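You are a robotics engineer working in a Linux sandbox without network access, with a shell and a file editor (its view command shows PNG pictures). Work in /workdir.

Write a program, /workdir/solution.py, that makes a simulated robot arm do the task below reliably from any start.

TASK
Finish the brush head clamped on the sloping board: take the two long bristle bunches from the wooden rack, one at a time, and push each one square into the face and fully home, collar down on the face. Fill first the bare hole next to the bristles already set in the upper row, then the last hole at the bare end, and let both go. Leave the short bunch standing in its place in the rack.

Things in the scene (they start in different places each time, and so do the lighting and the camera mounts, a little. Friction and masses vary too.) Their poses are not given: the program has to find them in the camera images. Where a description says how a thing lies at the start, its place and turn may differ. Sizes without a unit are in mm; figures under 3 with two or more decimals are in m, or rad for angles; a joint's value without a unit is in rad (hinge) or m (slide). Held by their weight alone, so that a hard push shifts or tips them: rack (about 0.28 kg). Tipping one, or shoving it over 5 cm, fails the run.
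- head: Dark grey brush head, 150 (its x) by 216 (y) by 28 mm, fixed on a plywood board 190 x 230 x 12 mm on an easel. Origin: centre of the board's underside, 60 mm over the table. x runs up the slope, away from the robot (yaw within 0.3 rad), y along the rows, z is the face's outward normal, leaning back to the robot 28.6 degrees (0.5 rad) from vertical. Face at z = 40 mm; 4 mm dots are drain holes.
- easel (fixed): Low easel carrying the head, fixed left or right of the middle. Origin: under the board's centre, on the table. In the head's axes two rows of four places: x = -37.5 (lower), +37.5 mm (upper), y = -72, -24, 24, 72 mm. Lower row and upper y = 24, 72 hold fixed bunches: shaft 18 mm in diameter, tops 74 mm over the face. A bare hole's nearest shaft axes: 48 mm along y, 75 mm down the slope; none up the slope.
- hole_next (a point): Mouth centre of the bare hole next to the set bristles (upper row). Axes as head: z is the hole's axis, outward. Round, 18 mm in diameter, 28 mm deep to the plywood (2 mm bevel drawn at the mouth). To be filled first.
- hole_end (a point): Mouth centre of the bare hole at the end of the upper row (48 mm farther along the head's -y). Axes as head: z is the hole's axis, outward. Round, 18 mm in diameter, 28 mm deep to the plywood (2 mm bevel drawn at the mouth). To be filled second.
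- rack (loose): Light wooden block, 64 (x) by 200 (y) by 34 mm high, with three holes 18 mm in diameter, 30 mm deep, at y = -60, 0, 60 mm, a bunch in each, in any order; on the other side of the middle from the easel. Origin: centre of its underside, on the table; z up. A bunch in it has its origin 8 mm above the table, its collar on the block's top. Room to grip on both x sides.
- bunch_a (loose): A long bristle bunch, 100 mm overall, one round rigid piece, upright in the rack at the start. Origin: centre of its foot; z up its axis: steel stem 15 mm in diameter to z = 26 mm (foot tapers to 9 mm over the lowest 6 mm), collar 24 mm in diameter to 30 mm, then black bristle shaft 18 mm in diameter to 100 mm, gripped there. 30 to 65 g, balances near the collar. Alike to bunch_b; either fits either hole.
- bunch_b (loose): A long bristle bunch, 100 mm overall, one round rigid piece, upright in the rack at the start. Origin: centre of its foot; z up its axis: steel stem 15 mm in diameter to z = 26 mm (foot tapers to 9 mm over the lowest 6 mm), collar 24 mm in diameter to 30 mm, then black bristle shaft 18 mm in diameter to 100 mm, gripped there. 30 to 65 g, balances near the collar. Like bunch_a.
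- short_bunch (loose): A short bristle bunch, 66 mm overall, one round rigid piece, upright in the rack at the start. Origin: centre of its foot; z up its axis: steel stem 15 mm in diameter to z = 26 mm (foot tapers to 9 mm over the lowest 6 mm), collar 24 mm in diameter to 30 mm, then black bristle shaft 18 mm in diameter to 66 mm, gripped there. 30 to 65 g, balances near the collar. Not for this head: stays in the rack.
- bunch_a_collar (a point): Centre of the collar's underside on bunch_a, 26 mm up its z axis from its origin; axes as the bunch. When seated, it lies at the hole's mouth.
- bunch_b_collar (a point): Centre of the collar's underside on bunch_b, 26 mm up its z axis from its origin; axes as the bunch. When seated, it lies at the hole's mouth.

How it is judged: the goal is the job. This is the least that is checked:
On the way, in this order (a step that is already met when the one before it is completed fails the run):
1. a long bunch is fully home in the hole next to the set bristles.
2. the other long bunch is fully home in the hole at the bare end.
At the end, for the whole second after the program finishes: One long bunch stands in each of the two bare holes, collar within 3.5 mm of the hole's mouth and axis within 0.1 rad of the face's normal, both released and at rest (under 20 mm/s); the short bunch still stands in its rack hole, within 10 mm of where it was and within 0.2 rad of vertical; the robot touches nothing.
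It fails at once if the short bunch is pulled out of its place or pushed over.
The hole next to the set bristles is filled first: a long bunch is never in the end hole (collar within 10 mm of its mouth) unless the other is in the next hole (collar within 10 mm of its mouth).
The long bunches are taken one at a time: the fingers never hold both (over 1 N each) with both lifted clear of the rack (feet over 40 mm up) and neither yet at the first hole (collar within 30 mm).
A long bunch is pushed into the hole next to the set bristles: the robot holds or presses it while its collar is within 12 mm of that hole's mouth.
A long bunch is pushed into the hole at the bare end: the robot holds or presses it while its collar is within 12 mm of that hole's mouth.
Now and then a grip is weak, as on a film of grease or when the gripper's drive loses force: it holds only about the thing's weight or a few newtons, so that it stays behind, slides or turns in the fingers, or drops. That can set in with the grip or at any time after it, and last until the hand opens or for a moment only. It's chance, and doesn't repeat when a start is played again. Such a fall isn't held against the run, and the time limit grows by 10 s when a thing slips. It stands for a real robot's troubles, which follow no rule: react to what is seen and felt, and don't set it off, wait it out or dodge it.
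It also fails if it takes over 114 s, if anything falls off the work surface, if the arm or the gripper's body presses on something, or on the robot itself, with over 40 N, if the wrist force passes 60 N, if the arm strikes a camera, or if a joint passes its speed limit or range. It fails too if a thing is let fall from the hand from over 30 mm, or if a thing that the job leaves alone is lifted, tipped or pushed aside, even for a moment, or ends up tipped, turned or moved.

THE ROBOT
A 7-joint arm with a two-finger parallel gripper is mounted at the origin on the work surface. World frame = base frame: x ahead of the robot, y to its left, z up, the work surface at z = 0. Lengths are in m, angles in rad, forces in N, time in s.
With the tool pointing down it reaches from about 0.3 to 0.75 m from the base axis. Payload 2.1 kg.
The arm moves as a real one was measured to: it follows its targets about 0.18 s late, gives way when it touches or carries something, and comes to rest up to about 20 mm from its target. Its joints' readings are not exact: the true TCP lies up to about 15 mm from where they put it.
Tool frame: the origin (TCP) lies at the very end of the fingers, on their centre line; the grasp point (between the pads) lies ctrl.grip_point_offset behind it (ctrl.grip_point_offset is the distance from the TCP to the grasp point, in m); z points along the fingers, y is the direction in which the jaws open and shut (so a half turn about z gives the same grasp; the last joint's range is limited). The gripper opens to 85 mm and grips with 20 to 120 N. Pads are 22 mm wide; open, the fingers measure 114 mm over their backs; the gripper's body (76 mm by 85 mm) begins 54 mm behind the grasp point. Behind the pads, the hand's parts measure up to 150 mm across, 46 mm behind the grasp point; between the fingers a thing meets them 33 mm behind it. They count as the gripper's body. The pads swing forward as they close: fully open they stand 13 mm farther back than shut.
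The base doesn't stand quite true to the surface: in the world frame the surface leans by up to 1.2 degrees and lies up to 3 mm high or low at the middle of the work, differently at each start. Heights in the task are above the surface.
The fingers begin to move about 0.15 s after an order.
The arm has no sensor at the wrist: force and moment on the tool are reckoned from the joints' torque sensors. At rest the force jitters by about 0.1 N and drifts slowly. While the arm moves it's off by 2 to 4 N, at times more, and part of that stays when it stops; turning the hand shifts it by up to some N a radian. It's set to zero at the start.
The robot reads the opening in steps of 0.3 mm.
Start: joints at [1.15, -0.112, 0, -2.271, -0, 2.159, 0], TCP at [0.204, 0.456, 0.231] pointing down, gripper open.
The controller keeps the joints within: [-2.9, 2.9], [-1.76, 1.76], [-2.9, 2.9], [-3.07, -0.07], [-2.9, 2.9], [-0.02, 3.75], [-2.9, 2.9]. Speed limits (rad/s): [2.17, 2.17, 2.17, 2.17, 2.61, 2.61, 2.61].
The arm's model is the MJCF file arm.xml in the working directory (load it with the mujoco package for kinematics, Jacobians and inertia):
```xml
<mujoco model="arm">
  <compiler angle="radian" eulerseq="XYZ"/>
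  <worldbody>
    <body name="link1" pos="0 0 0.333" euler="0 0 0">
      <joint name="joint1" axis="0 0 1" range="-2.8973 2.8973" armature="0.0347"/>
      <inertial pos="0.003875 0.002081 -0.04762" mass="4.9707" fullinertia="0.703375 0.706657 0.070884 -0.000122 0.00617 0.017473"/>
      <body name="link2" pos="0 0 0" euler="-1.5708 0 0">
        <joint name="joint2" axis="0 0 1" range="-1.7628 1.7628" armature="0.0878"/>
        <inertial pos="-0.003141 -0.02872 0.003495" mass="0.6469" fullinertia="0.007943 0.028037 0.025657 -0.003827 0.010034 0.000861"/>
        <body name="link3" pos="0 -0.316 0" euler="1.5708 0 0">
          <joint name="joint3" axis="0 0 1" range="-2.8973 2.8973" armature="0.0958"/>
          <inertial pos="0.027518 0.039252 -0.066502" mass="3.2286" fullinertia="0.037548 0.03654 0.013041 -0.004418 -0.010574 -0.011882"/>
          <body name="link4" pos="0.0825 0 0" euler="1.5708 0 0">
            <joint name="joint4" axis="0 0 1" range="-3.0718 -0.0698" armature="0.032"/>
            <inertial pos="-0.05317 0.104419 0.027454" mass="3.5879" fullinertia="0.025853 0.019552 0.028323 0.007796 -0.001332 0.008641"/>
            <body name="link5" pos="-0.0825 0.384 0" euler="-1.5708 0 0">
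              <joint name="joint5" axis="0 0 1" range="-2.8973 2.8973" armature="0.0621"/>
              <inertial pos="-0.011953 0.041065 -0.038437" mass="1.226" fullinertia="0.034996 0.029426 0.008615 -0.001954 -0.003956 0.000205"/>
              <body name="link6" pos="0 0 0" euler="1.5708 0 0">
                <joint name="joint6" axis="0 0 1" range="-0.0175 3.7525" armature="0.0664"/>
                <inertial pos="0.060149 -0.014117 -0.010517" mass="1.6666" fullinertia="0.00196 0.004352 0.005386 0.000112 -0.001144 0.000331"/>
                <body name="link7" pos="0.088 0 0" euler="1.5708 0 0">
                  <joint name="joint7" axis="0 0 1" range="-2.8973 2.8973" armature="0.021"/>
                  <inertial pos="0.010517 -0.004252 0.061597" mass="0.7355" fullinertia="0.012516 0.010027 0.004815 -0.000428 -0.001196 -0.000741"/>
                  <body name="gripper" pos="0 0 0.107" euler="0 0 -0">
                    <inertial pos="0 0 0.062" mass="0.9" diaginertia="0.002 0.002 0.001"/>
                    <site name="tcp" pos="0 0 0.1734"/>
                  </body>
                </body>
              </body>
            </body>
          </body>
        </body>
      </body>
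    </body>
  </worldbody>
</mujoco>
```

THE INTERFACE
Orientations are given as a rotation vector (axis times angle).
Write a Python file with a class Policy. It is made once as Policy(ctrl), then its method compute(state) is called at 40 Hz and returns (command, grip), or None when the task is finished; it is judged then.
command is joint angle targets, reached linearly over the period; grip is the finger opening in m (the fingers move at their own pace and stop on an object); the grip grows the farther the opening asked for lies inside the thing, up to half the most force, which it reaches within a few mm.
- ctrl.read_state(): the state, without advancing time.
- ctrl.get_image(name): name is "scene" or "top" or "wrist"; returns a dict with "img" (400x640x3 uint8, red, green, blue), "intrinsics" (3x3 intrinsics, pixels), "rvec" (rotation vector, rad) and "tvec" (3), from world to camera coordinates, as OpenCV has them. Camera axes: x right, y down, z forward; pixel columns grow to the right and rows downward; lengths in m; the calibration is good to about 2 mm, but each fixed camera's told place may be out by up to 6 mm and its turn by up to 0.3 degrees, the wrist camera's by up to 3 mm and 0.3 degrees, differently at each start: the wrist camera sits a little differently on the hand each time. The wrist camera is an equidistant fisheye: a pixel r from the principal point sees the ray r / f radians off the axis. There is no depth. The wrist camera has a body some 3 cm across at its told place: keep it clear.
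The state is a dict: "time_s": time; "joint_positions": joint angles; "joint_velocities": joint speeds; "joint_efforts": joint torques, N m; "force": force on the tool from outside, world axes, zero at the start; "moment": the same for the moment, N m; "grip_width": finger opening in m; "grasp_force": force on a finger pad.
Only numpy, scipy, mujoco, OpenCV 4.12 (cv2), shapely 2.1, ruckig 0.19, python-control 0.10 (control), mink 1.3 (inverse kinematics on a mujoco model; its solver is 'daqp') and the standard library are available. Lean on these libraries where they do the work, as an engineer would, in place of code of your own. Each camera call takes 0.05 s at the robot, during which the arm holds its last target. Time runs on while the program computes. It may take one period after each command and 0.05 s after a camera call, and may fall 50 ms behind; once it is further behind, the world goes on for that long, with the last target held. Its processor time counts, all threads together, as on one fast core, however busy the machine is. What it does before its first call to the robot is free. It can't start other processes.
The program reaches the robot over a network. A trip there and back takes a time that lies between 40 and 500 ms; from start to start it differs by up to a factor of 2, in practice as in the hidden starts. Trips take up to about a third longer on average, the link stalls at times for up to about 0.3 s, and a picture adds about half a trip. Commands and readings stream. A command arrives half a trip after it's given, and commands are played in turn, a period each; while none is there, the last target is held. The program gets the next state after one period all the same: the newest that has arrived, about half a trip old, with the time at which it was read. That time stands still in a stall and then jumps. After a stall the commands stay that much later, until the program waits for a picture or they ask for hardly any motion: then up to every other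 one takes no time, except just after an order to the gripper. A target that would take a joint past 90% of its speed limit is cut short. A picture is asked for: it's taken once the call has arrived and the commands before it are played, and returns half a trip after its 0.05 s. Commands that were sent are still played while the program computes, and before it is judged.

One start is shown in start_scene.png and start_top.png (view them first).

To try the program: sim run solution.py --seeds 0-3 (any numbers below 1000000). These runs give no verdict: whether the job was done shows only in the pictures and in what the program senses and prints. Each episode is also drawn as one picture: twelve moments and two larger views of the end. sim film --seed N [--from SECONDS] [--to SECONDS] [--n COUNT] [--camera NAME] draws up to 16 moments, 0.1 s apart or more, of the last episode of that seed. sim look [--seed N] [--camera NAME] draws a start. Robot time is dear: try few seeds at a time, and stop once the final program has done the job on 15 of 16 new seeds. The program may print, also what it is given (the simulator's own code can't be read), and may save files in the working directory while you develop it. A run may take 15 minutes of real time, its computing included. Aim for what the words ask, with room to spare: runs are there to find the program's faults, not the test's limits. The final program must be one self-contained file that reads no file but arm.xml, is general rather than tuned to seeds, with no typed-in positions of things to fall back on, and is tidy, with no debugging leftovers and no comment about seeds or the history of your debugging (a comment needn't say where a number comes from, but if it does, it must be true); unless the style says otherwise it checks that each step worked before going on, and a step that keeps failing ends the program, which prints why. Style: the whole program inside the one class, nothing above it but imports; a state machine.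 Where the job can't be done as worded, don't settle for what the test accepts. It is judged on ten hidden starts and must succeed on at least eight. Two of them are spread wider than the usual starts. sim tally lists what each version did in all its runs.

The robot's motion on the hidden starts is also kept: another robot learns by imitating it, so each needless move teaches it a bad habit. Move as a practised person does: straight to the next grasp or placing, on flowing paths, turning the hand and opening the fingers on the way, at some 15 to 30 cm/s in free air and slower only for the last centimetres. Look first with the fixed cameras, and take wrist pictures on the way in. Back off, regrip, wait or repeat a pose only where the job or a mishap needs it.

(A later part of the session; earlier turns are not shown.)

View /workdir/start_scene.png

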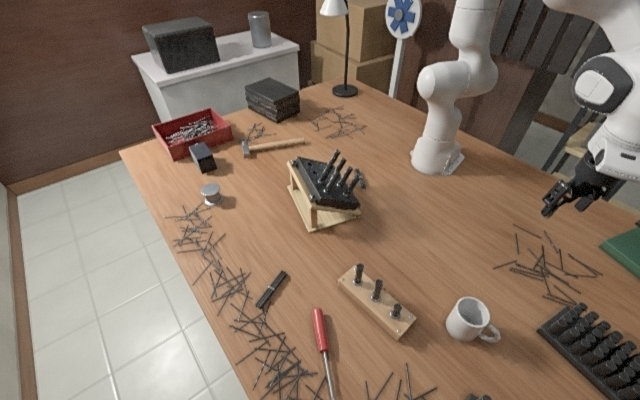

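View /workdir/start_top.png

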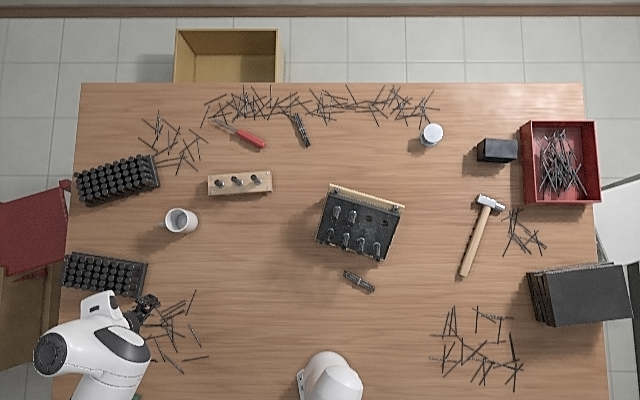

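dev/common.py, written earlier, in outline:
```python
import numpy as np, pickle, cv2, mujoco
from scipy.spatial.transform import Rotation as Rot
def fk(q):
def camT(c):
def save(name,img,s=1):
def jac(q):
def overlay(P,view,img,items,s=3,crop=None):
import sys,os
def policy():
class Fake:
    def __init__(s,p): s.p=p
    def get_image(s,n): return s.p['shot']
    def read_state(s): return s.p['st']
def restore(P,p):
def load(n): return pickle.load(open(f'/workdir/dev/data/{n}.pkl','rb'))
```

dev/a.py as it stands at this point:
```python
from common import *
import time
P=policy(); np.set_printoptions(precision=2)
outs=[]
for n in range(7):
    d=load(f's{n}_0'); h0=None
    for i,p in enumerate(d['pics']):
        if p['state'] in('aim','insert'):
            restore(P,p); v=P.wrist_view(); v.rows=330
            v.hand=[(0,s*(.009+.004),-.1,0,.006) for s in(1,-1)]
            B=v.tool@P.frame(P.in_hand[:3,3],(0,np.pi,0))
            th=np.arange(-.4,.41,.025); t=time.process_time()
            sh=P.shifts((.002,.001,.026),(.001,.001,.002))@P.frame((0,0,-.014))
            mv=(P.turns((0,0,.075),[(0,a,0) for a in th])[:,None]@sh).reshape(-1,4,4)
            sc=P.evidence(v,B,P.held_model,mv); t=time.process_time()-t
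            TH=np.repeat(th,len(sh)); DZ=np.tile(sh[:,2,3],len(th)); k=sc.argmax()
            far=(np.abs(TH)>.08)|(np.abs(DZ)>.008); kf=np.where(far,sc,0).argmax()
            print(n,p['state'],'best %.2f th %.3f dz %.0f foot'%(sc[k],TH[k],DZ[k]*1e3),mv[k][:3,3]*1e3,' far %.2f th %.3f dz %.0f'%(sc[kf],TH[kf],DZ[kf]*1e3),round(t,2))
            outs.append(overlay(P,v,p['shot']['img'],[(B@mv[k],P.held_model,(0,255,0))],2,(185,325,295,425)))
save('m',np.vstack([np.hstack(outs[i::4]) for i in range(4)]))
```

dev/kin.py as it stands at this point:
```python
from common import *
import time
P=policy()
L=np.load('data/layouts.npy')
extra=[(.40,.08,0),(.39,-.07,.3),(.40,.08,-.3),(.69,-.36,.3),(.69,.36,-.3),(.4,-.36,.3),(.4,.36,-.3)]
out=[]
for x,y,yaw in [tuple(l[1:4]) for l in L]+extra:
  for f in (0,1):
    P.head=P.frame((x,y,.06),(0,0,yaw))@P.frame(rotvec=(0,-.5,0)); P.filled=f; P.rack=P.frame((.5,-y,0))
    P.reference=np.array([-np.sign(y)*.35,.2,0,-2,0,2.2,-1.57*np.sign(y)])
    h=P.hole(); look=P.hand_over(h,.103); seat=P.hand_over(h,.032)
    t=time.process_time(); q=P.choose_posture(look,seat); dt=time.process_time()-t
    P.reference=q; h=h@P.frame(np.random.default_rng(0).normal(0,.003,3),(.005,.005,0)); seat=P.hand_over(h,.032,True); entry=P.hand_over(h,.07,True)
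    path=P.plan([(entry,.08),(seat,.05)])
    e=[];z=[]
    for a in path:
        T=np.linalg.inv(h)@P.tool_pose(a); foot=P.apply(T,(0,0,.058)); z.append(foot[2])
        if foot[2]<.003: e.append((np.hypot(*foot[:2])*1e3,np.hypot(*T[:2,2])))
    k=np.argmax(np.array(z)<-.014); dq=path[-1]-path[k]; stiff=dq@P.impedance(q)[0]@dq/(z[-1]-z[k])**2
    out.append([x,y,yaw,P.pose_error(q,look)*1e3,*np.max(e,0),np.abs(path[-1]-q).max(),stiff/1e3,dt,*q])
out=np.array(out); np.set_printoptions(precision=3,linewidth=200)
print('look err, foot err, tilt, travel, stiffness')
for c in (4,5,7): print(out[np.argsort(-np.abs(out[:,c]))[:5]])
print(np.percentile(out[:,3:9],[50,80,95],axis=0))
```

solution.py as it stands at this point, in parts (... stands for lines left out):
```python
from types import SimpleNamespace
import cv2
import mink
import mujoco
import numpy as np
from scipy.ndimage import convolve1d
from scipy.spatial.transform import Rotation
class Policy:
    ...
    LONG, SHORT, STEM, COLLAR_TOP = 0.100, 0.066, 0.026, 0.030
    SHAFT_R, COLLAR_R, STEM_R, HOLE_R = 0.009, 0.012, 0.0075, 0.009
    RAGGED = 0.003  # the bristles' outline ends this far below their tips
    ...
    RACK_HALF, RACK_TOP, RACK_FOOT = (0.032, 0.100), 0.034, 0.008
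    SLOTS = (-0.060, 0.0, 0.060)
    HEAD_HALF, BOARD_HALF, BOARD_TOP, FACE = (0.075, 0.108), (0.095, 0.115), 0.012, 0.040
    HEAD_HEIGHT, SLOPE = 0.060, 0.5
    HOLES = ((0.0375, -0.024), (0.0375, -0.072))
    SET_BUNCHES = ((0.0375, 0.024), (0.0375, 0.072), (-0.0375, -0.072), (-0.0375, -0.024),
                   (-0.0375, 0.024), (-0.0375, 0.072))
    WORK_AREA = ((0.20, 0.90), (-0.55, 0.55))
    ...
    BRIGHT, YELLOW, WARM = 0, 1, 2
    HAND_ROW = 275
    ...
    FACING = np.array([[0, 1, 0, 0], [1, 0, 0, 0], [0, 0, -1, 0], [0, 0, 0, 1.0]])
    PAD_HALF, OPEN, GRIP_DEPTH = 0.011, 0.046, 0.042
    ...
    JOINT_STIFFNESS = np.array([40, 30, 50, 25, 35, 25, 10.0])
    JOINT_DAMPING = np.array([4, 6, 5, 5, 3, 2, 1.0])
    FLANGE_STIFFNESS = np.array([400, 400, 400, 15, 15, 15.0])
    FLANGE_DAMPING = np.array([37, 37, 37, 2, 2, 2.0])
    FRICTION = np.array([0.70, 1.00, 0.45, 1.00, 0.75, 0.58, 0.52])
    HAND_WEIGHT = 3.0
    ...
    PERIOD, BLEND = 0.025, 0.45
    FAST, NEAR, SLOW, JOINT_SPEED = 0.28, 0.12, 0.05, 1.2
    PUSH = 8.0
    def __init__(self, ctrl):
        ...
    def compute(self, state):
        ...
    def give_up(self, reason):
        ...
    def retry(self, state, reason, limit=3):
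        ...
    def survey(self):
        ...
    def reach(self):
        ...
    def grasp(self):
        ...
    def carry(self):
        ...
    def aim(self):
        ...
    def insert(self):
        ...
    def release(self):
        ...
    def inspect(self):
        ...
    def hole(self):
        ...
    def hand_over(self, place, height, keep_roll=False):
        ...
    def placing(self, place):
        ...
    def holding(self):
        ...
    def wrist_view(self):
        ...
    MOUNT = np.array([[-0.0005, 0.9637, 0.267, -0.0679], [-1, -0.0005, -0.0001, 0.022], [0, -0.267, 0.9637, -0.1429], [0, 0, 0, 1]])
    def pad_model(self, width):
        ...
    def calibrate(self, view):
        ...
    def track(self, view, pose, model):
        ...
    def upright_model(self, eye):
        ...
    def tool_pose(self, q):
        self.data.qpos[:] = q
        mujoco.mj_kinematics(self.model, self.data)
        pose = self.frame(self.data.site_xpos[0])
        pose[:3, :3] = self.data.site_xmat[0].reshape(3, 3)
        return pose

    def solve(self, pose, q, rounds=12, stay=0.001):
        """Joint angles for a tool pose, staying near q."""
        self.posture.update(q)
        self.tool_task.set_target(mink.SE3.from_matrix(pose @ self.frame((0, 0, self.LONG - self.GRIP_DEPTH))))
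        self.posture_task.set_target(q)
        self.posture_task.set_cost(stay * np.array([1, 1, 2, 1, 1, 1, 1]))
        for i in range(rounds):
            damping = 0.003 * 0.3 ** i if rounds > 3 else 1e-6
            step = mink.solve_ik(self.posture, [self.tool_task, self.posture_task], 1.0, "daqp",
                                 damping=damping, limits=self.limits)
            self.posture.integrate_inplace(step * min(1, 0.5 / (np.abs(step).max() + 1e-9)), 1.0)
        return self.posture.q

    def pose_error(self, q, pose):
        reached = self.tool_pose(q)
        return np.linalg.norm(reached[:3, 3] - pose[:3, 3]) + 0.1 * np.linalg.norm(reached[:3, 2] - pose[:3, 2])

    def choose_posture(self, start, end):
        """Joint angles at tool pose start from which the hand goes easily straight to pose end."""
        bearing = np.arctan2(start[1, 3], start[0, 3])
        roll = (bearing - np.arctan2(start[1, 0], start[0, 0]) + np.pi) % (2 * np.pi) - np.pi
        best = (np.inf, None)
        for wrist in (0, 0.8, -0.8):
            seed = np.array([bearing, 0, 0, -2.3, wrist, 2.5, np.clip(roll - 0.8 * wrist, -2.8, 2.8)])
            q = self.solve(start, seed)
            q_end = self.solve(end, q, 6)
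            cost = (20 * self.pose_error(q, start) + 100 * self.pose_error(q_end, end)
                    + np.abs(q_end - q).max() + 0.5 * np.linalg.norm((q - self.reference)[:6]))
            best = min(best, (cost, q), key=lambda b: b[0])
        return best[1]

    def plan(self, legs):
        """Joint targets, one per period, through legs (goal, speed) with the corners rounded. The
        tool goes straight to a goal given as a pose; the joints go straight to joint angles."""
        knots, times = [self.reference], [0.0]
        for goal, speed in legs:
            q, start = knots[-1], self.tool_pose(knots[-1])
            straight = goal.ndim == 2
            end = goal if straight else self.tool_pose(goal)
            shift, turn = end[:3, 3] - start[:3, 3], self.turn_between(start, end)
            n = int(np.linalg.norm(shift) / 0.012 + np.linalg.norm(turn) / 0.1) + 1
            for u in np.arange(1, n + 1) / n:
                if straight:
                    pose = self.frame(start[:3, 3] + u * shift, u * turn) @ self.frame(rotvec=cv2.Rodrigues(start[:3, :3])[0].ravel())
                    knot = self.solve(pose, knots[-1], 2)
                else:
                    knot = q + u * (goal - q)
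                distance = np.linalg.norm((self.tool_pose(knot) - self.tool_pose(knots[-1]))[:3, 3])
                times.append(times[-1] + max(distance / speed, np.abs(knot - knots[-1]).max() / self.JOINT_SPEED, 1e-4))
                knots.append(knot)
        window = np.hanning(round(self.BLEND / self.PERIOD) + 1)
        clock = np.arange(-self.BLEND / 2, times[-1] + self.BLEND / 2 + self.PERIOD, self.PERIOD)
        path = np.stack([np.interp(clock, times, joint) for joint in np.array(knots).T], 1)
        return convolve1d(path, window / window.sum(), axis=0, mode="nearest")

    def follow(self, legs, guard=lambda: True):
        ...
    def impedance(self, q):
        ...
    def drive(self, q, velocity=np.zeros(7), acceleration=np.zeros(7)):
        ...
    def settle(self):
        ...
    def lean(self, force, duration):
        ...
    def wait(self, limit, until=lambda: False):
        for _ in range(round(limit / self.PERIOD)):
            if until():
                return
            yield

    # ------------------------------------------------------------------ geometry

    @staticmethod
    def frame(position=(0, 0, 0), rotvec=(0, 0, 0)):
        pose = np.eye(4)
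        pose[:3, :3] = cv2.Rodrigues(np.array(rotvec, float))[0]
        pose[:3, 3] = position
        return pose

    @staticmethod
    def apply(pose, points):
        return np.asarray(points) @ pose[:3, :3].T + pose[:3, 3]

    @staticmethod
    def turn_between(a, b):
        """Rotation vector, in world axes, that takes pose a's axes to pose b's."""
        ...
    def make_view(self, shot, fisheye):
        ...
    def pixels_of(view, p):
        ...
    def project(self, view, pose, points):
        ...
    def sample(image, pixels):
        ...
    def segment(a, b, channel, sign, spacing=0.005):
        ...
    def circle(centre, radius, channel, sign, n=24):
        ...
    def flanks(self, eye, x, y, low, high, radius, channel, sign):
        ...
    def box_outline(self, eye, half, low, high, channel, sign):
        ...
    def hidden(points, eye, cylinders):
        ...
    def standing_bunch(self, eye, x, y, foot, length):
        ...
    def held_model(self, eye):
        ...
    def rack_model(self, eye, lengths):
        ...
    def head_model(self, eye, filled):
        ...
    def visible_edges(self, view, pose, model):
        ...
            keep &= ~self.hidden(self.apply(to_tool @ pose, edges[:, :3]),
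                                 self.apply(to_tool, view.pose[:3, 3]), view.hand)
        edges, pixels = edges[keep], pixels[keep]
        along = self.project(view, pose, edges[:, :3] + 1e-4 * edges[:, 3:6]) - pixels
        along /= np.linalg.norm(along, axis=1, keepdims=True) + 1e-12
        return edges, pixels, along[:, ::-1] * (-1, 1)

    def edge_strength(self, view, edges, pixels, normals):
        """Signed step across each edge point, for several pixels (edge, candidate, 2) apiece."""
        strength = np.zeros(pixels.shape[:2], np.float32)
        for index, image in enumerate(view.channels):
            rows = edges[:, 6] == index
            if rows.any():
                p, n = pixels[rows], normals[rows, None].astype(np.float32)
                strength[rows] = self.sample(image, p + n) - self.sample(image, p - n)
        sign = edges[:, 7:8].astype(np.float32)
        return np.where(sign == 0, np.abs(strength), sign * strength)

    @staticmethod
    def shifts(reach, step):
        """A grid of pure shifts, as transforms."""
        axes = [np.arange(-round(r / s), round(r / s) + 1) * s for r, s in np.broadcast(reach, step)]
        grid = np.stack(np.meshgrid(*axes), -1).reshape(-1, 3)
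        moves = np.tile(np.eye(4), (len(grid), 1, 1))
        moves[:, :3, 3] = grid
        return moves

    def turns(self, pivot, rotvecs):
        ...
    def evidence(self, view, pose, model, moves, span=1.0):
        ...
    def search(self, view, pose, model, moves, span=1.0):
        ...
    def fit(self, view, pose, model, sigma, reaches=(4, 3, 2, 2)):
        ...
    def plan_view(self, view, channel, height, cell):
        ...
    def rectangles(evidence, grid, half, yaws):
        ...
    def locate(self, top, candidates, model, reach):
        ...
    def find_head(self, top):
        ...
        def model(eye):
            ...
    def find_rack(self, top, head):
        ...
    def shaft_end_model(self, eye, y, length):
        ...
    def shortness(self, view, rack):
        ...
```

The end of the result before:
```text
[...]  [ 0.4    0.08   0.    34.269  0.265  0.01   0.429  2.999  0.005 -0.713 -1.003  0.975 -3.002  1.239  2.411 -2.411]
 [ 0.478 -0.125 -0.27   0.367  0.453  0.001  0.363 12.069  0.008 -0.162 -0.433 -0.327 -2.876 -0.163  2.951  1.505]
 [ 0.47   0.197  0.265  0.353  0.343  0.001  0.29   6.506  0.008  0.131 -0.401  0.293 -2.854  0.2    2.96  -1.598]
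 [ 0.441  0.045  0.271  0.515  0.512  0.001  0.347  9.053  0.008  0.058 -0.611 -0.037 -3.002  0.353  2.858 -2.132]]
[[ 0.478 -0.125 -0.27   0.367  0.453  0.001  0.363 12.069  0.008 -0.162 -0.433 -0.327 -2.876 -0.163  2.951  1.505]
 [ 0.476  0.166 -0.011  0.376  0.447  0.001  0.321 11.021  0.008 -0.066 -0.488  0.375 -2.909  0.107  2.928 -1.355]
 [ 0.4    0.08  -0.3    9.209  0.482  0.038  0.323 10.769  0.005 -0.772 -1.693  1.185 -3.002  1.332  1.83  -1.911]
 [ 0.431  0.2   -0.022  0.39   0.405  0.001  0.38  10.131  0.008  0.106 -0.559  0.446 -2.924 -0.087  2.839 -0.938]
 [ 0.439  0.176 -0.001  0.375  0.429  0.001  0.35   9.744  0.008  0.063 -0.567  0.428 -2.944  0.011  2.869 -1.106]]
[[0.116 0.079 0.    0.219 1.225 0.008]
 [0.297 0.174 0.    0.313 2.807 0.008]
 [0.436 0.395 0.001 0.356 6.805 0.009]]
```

```bash
cd /workdir; python - <<'E'
s=open('solution.py').read()
def rep(a,b):
    global s
    assert a in s,a
    s=s.replace(a,b)
def between(a,b,new):
    global s
    i=s.index(a); j=s.index(b,i); s=s[:i]+new+s[j:]
between('    def edge_strength','    @staticmethod\n    def shifts','''    def edge_strength(self, view, edges, pixels, normals):
        """Step across each edge point, at several pixels (edge, candidate, 2) apiece. Where the
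        sign is unknown (0), it is how far the step across exceeds the step along."""
        strength = np.zeros(pixels.shape[:2], np.float32)
        for channel, sign in np.unique(edges[:, 6:], axis=0):
            rows, image = (edges[:, 6:] == (channel, sign)).all(1), view.channels[int(channel)]
            p, n = pixels[rows], normals[rows, None].astype(np.float32)
            across = self.sample(image, p + n) - self.sample(image, p - n)
            if sign:
                strength[rows] = int(sign) * across
            else:
                t = n[..., ::-1] * np.float32((-1, 1))
                strength[rows] = np.abs(across) - np.abs(self.sample(image, p + t) - self.sample(image, p - t))
        return strength

''')
open('solution.py','w').write(s)
E
cd dev; cat > a.py <<'E'
from common import *
import time
import matplotlib; matplotlib.use('Agg'); import matplotlib.pyplot as plt
P=policy(); np.set_printoptions(precision=2)
parts={'collar':lambda e:P.circle((0,0,.03),.012,0,0,56),'base':lambda e:P.circle((0,0,.03),.009,0,1,32),'top':lambda e:P.circle((0,0,.097),.009,0,0,32),'top2':lambda e:P.circle((0,0,.097),.0075,0,1,32),
 'lines':lambda e:np.vstack([P.segment((r*np.cos(a),r*np.sin(a),.034),(r*np.cos(a),r*np.sin(a),.095),0,0) for a in np.arctan2(e[1],e[0])+np.linspace(-1.2,1.2,9) for r in [.0091]])}
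f,ax=plt.subplots(5,10,figsize=(22,11)); c=0
for n in range(7):
    d=load(f's{n}_0'); h0=None
    for i,p in enumerate(d['pics']):
        if p['state'] in('aim',) and c<10:
            restore(P,p); v=P.wrist_view(); v.rows=330
            v.hand=[(0,s*(.009+.004),-.1,0,.006) for s in(1,-1)]
            B=v.tool@P.frame(P.in_hand[:3,3],(0,np.pi,0))
            th=np.arange(-.3,.31,.0125)
            sh=P.shifts((.0005,.001,.026),(.0005,.0005,.001))@P.frame((0,0,-.014))
            mv=(P.turns((0,0,.075),[(0,a,0) for a in th])[:,None]@sh).reshape(-1,4,4)
            for r,(k,m) in enumerate(parts.items()):
                def mm(e):
                    E=m(e); return E[~P.hidden(E[:,:3],e,[(0,0,.03,.096,.0087)])]
                sc=P.evidence(v,B,mm,mv).reshape(len(th),-1,53).max(1)
                ax[r,c].imshow(sc,extent=(-40,12,.3,-.3),aspect='auto',vmin=0,vmax=.8); ax[r,c].set_title(f'{n} {k} {sc.max():.2f}'); ax[r,c].plot(0,0,'r+')
            c+=1
plt.tight_layout(); plt.savefig('m.png',dpi=85)
E
OMP_NUM_THREADS=1 python a.py
```

View /workdir/dev/m.png

```text
Traceback (most recent call last):
  File "/workdir/dev/a.py", line 21, in <module>
    sc=P.evidence(v,B,mm,mv).reshape(len(th),-1,53).max(1)
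       ~~~~~~~~~~^^^^^^^^^^^
  File "/workdir/solution.py", line 587, in evidence
    return np.clip(self.edge_strength(view, edges, pixels, span * normals), -0.1, 0.2).mean(0) / 0.2
                   ~~~~~~~~~~~~~~~~~~^^^^^^^^^^^^^^^^^^^^^^^^^^^^^^^^^^^^^
  File "/workdir/solution.py", line 558, in edge_strength
    across = self.sample(image, p + n) - self.sample(image, p - n)
             ~~~~~~~~~~~^^^^^^^^^^^^^^
  File "/workdir/solution.py", line 449, in sample
    return cv2.remap(image, pixels, None, cv2.INTER_LINEAR, borderMode=cv2.BORDER_REPLICATE)
           ~~~~~~~~~^^^^^^^^^^^^^^^^^^^^^^^^^^^^^^^^^^^^^^^^^^^^^^^^^^^^^^^^^^^^^^^^^^^^^^^^
cv2.error: OpenCV(4.12.0) /io/opencv/modules/imgproc/src/imgwarp.cpp:1713: error: (-215:Assertion failed) dst.cols < SHRT_MAX && dst.rows < SHRT_MAX && src.cols < SHRT_MAX && src.rows < SHRT_MAX in function 'remap'
```

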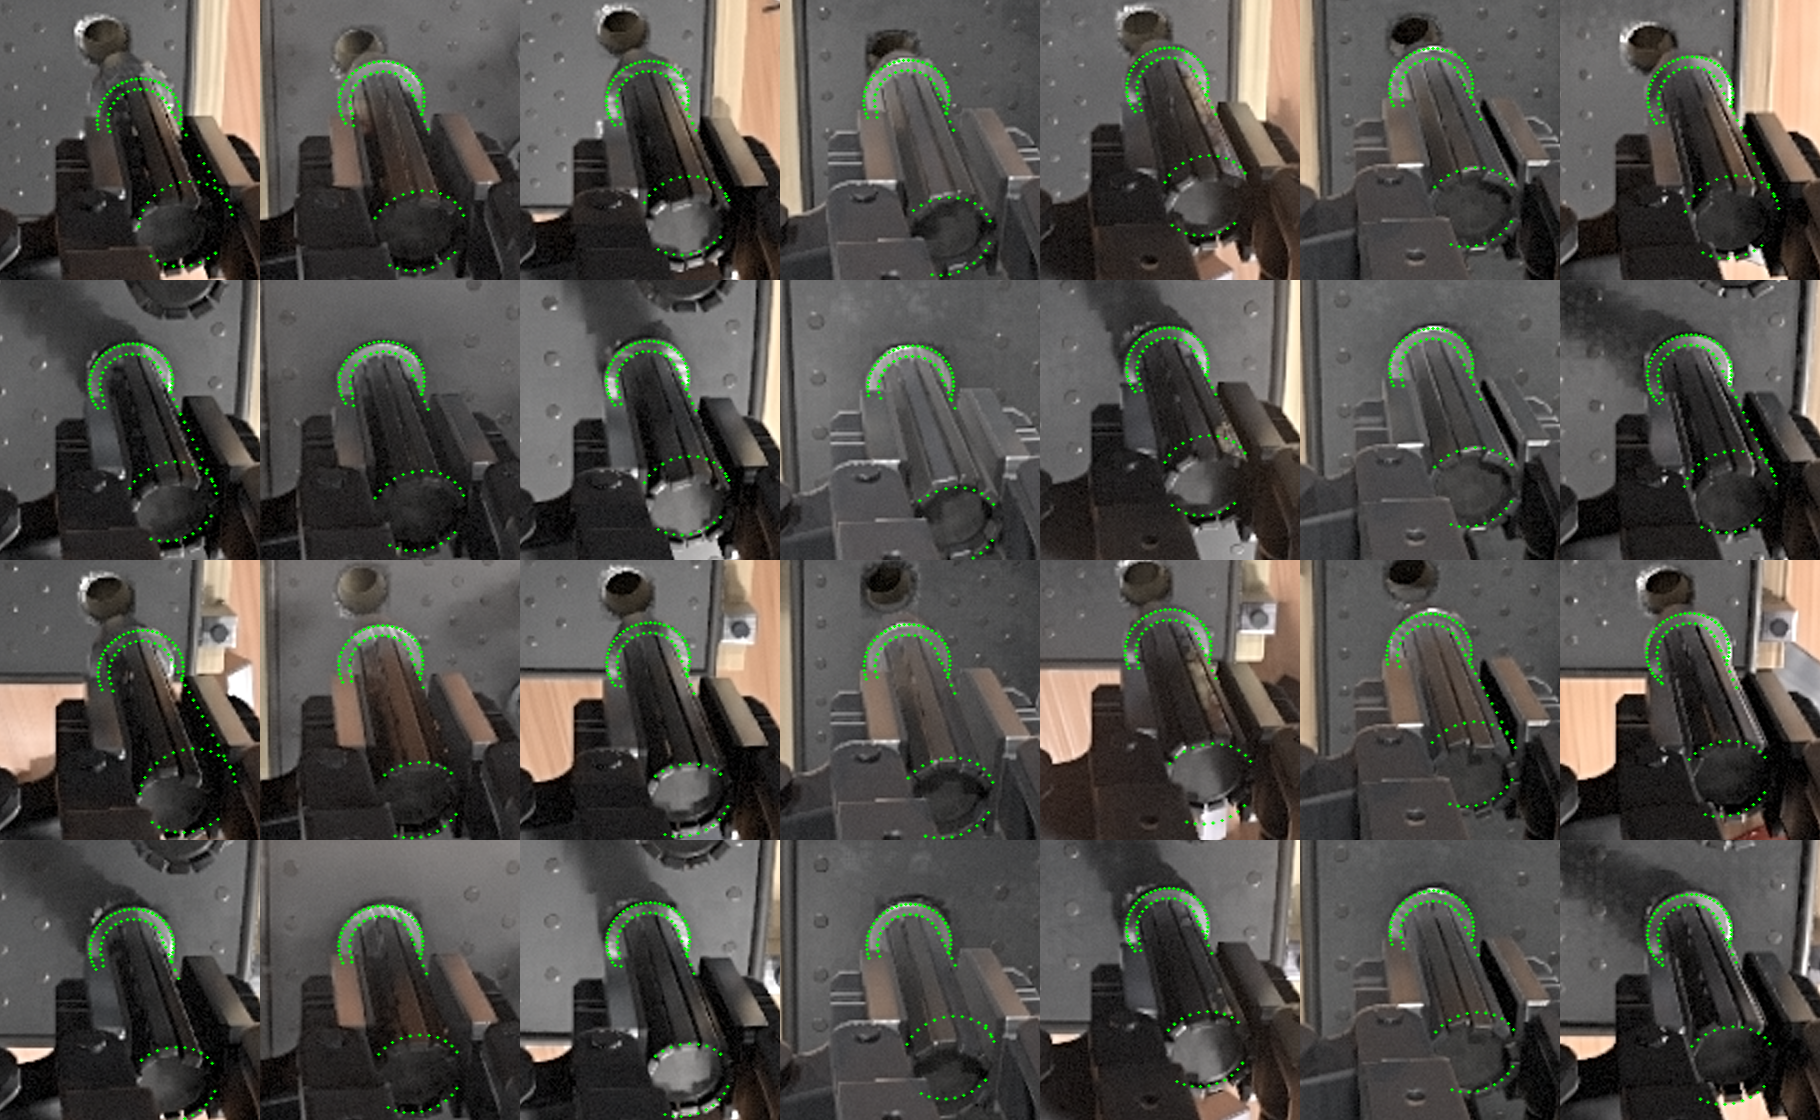

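```bash
cd /workdir/dev; sed -i "s/sh=P.shifts((.0005,.001,.026),(.0005,.0005,.001))/sh=P.shifts((0,.001,.026),(.0005,.0005,.001))/; s/P.circle((0,0,.097),.009,0,0,32)/P.circle((0,0,.1),.0085,0,0,32)/; s/P.circle((0,0,.097),.0075,0,1,32)/P.circle((0,0,.099),.0072,0,0,32)/" a.py; OMP_NUM_THREADS=1 python a.py
```

View /workdir/dev/m.png

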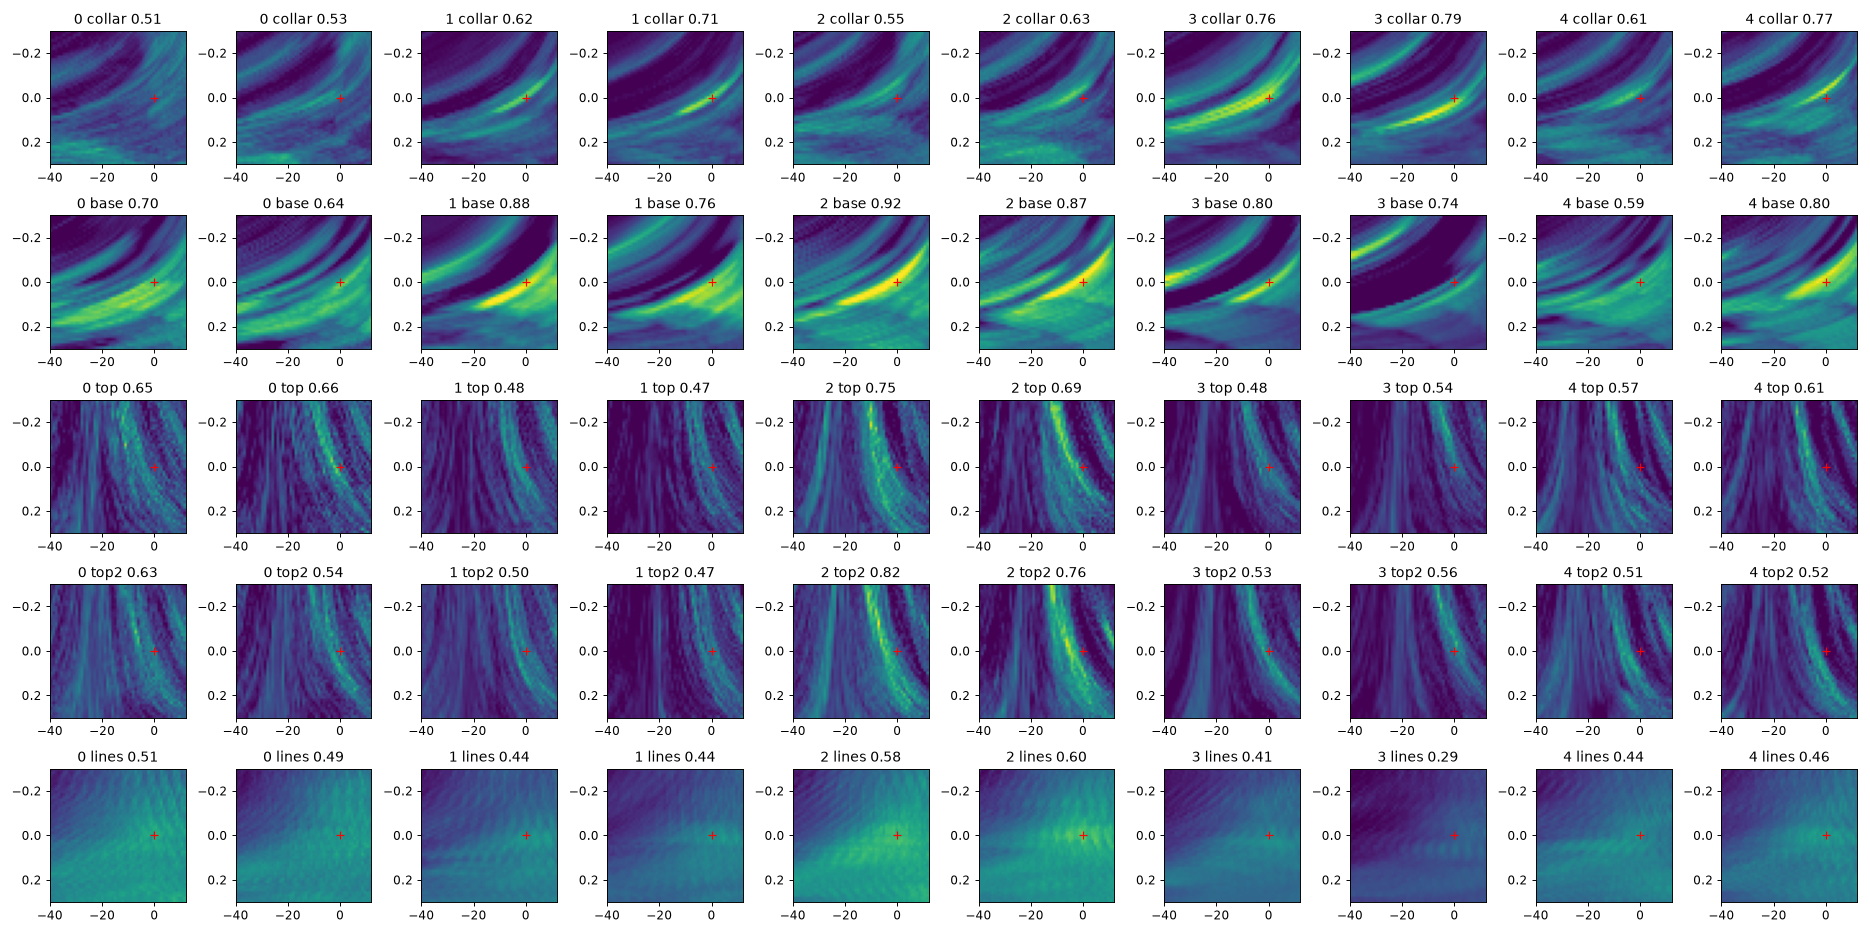

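```bash
cd /workdir; python - <<'E'
s=open('solution.py').read()
def rep(a,b):
    global s
    assert a in s,a
    s=s.replace(a,b)
def between(a,b,new):
    global s
    i=s.index(a); j=s.index(b,i); s=s[:i]+new+s[j:]
between('    def solve(','    def pose_error','''    ANCHOR = 0.004
    def solve(self, pose, q, rounds=12, anchor=None):
        """Joint angles for a tool pose, searched from q. With an anchor, the hand tilts a little
        instead of the arm swinging far from it near a singular posture."""
        self.posture.update(q)
        self.tool_task.set_target(mink.SE3.from_matrix(pose @ self.frame((0, 0, self.LONG - self.GRIP_DEPTH))))
        self.posture_task.set_target(q if anchor is None else anchor)
        self.posture_task.set_cost(0.0005 + (anchor is not None) * self.ANCHOR * np.array([1, 0, 1, 0, 1, 0, 0]))
        for i in range(rounds):
            damping = 0.003 * 0.3 ** i if rounds > 3 else 1e-6
            step = mink.solve_ik(self.posture, [self.tool_task, self.posture_task], 1.0, "daqp",
                                 damping=damping, limits=self.limits)
            self.posture.integrate_inplace(step * min(1, 0.5 / (np.abs(step).max() + 1e-9)), 1.0)
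        return self.posture.q

''')
between('        best = (np.inf, None)\n        for wrist','    def plan(','''        length = np.linalg.norm(end[:3, 3] - start[:3, 3])
        options = []
        for wrist in (0, 0.6, -0.6, 1.2, -1.2):
            seed = np.array([bearing, 0, 0, -2.3, wrist, 2.5, np.clip(roll - 0.8 * wrist, -2.8, 2.8)])
            q_end = self.solve(end, seed)
            q = self.solve(start, q_end, 6, q_end)
            stiffness = (q_end - q) @ self.impedance(q)[0] @ (q_end - q) / length ** 2
            cost = (20 * self.pose_error(q, start) + 100 * self.pose_error(q_end, end) + stiffness / 1000
                    + 0.7 * np.linalg.norm((q - self.reference)[:6]))
            options.append((cost, q))
        return min(options, key=lambda option: option[0])[1]

''')
rep("knot = self.solve(pose, knots[-1], 2)","knot = self.solve(pose, knots[-1], 2, q)")
open('solution.py','w').write(s)
E
cd dev; sed -i 's/^P=policy()/P=policy(); P.ANCHOR=float(sys.argv[1])/; s/^for c in (4,5,7): print(out\[np.argsort(-np.abs(out\[:,c\]))\[:5\]\])/for c in (5,7): print(out[np.argsort(-np.abs(out[:,c]))[:4]])/' kin.py; for a in 0.003 0.006 0.01; do OMP_NUM_THREADS=1 python kin.py $a; done
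```

```text
look err, foot err, tilt, travel, stiffness
[[ 0.4    0.08  -0.3    9.2    0.594  0.038  0.517 17.816  0.014 -0.771 -1.692  1.185 -3.002  1.331  1.831 -1.912]
 [ 0.413  0.193  0.074  7.957  0.235  0.02   0.378  2.936  0.015  0.097 -0.669  0.334 -3.002  0.126  2.787 -1.337]
 [ 0.4    0.08   0.     9.562  0.483  0.012  0.527  8.1    0.014 -0.775 -1.245  0.999 -3.002  1.289  2.161 -2.361]
 [ 0.454  0.091  0.252  0.685  0.285  0.007  0.331  4.42   0.018  0.467 -0.58  -0.638 -2.922 -0.523  2.873 -1.517]]
[[ 0.4    0.08  -0.3    9.2    0.594  0.038  0.517 17.816  0.014 -0.771 -1.692  1.185 -3.002  1.331  1.831 -1.912]
 [ 0.4    0.08   0.     9.562  0.483  0.012  0.527  8.1    0.014 -0.775 -1.245  0.999 -3.002  1.289  2.161 -2.361]
 [ 0.4    0.08   0.     6.436  0.404  0.004  0.62   7.566  0.014 -0.6   -1.248  1.039 -3.002  1.26   2.227 -2.16 ]
 [ 0.454  0.091  0.252  0.685  0.285  0.007  0.331  4.42   0.018  0.467 -0.58  -0.638 -2.922 -0.523  2.873 -1.517]]
[[0.302 0.064 0.001 0.22  0.939 0.014]
 [0.6   0.138 0.004 0.282 1.857 0.015]
 [0.973 0.248 0.006 0.35  3.106 0.017]]
look err, foot err, tilt, travel, stiffness
[[ 0.4    0.08  -0.3    9.226  0.669  0.041  0.656 17.224  0.011 -0.771 -1.692  1.186 -3.002  1.332  1.831 -1.911]
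 [ 0.4    0.08   0.    11.603  0.666  0.025  0.53   6.85   0.012 -0.652 -1.078  0.866 -3.002  1.118  2.32  -2.278]
 [ 0.441  0.045  0.271  2.941  0.215  0.017  0.32   2.329  0.011 -0.184 -0.543  0.119 -2.927  0.741  2.797 -2.565]
 [ 0.4    0.08   0.     8.722  0.511  0.016  0.58   6.547  0.011 -0.516 -1.111  0.942 -3.002  1.121  2.352 -2.091]]
[[ 0.4    0.08  -0.3    9.226  0.669  0.041  0.656 17.224  0.011 -0.771 -1.692  1.186 -3.002  1.332  1.831 -1.911]
 [ 0.4    0.08   0.    11.603  0.666  0.025  0.53   6.85   0.012 -0.652 -1.078  0.866 -3.002  1.118  2.32  -2.278]
 [ 0.4    0.08   0.     8.722  0.511  0.016  0.58   6.547  0.011 -0.516 -1.111  0.942 -3.002  1.121  2.352 -2.091]
 [ 0.429 -0.083 -0.049  1.749  0.235  0.014  0.355  3.439  0.01   0.099 -0.683 -0.729 -2.954 -0.544  2.807  1.493]]
[[0.994 0.066 0.004 0.22  0.912 0.01 ]
 [1.89  0.125 0.01  0.281 1.496 0.011]
 [2.942 0.204 0.014 0.355 2.443 0.017]]
look err, foot err, tilt, travel, stiffness
[[ 0.4    0.08  -0.3    9.261  0.671  0.045  0.732 14.528  0.014 -0.77  -1.693  1.188 -3.002  1.332  1.832 -1.909]
 [ 0.4    0.08   0.    14.168  0.703  0.043  0.527  5.386  0.015 -0.573 -0.986  0.766 -3.002  1.002  2.401 -2.222]
 [ 0.4    0.08   0.    10.835  0.527  0.03   0.562  5.368  0.016 -0.459 -1.031  0.869 -3.002  1.023  2.42  -2.041]
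 [ 0.441  0.045  0.271  6.836  0.158  0.028  0.322  1.536  0.016 -0.154 -0.546  0.092 -2.94   0.792  2.821 -2.617]]
[[ 0.4    0.08  -0.3    9.261  0.671  0.045  0.732 14.528  0.014 -0.77  -1.693  1.188 -3.002  1.332  1.832 -1.909]
 [ 0.4    0.08   0.    14.168  0.703  0.043  0.527  5.386  0.015 -0.573 -0.986  0.766 -3.002  1.002  2.401 -2.222]
 [ 0.4    0.08   0.    10.835  0.527  0.03   0.562  5.368  0.016 -0.459 -1.031  0.869 -3.002  1.023  2.42  -2.041]
 [ 0.43   0.127 -0.235  4.578  0.179  0.012  0.442  3.32   0.014 -0.322 -0.883  0.834 -3.002  0.685  2.638 -1.471]]
[[2.411 0.067 0.008 0.221 0.863 0.014]
 [4.358 0.11  0.017 0.283 1.2   0.016]
 [6.009 0.173 0.023 0.344 1.76  0.016]]
```

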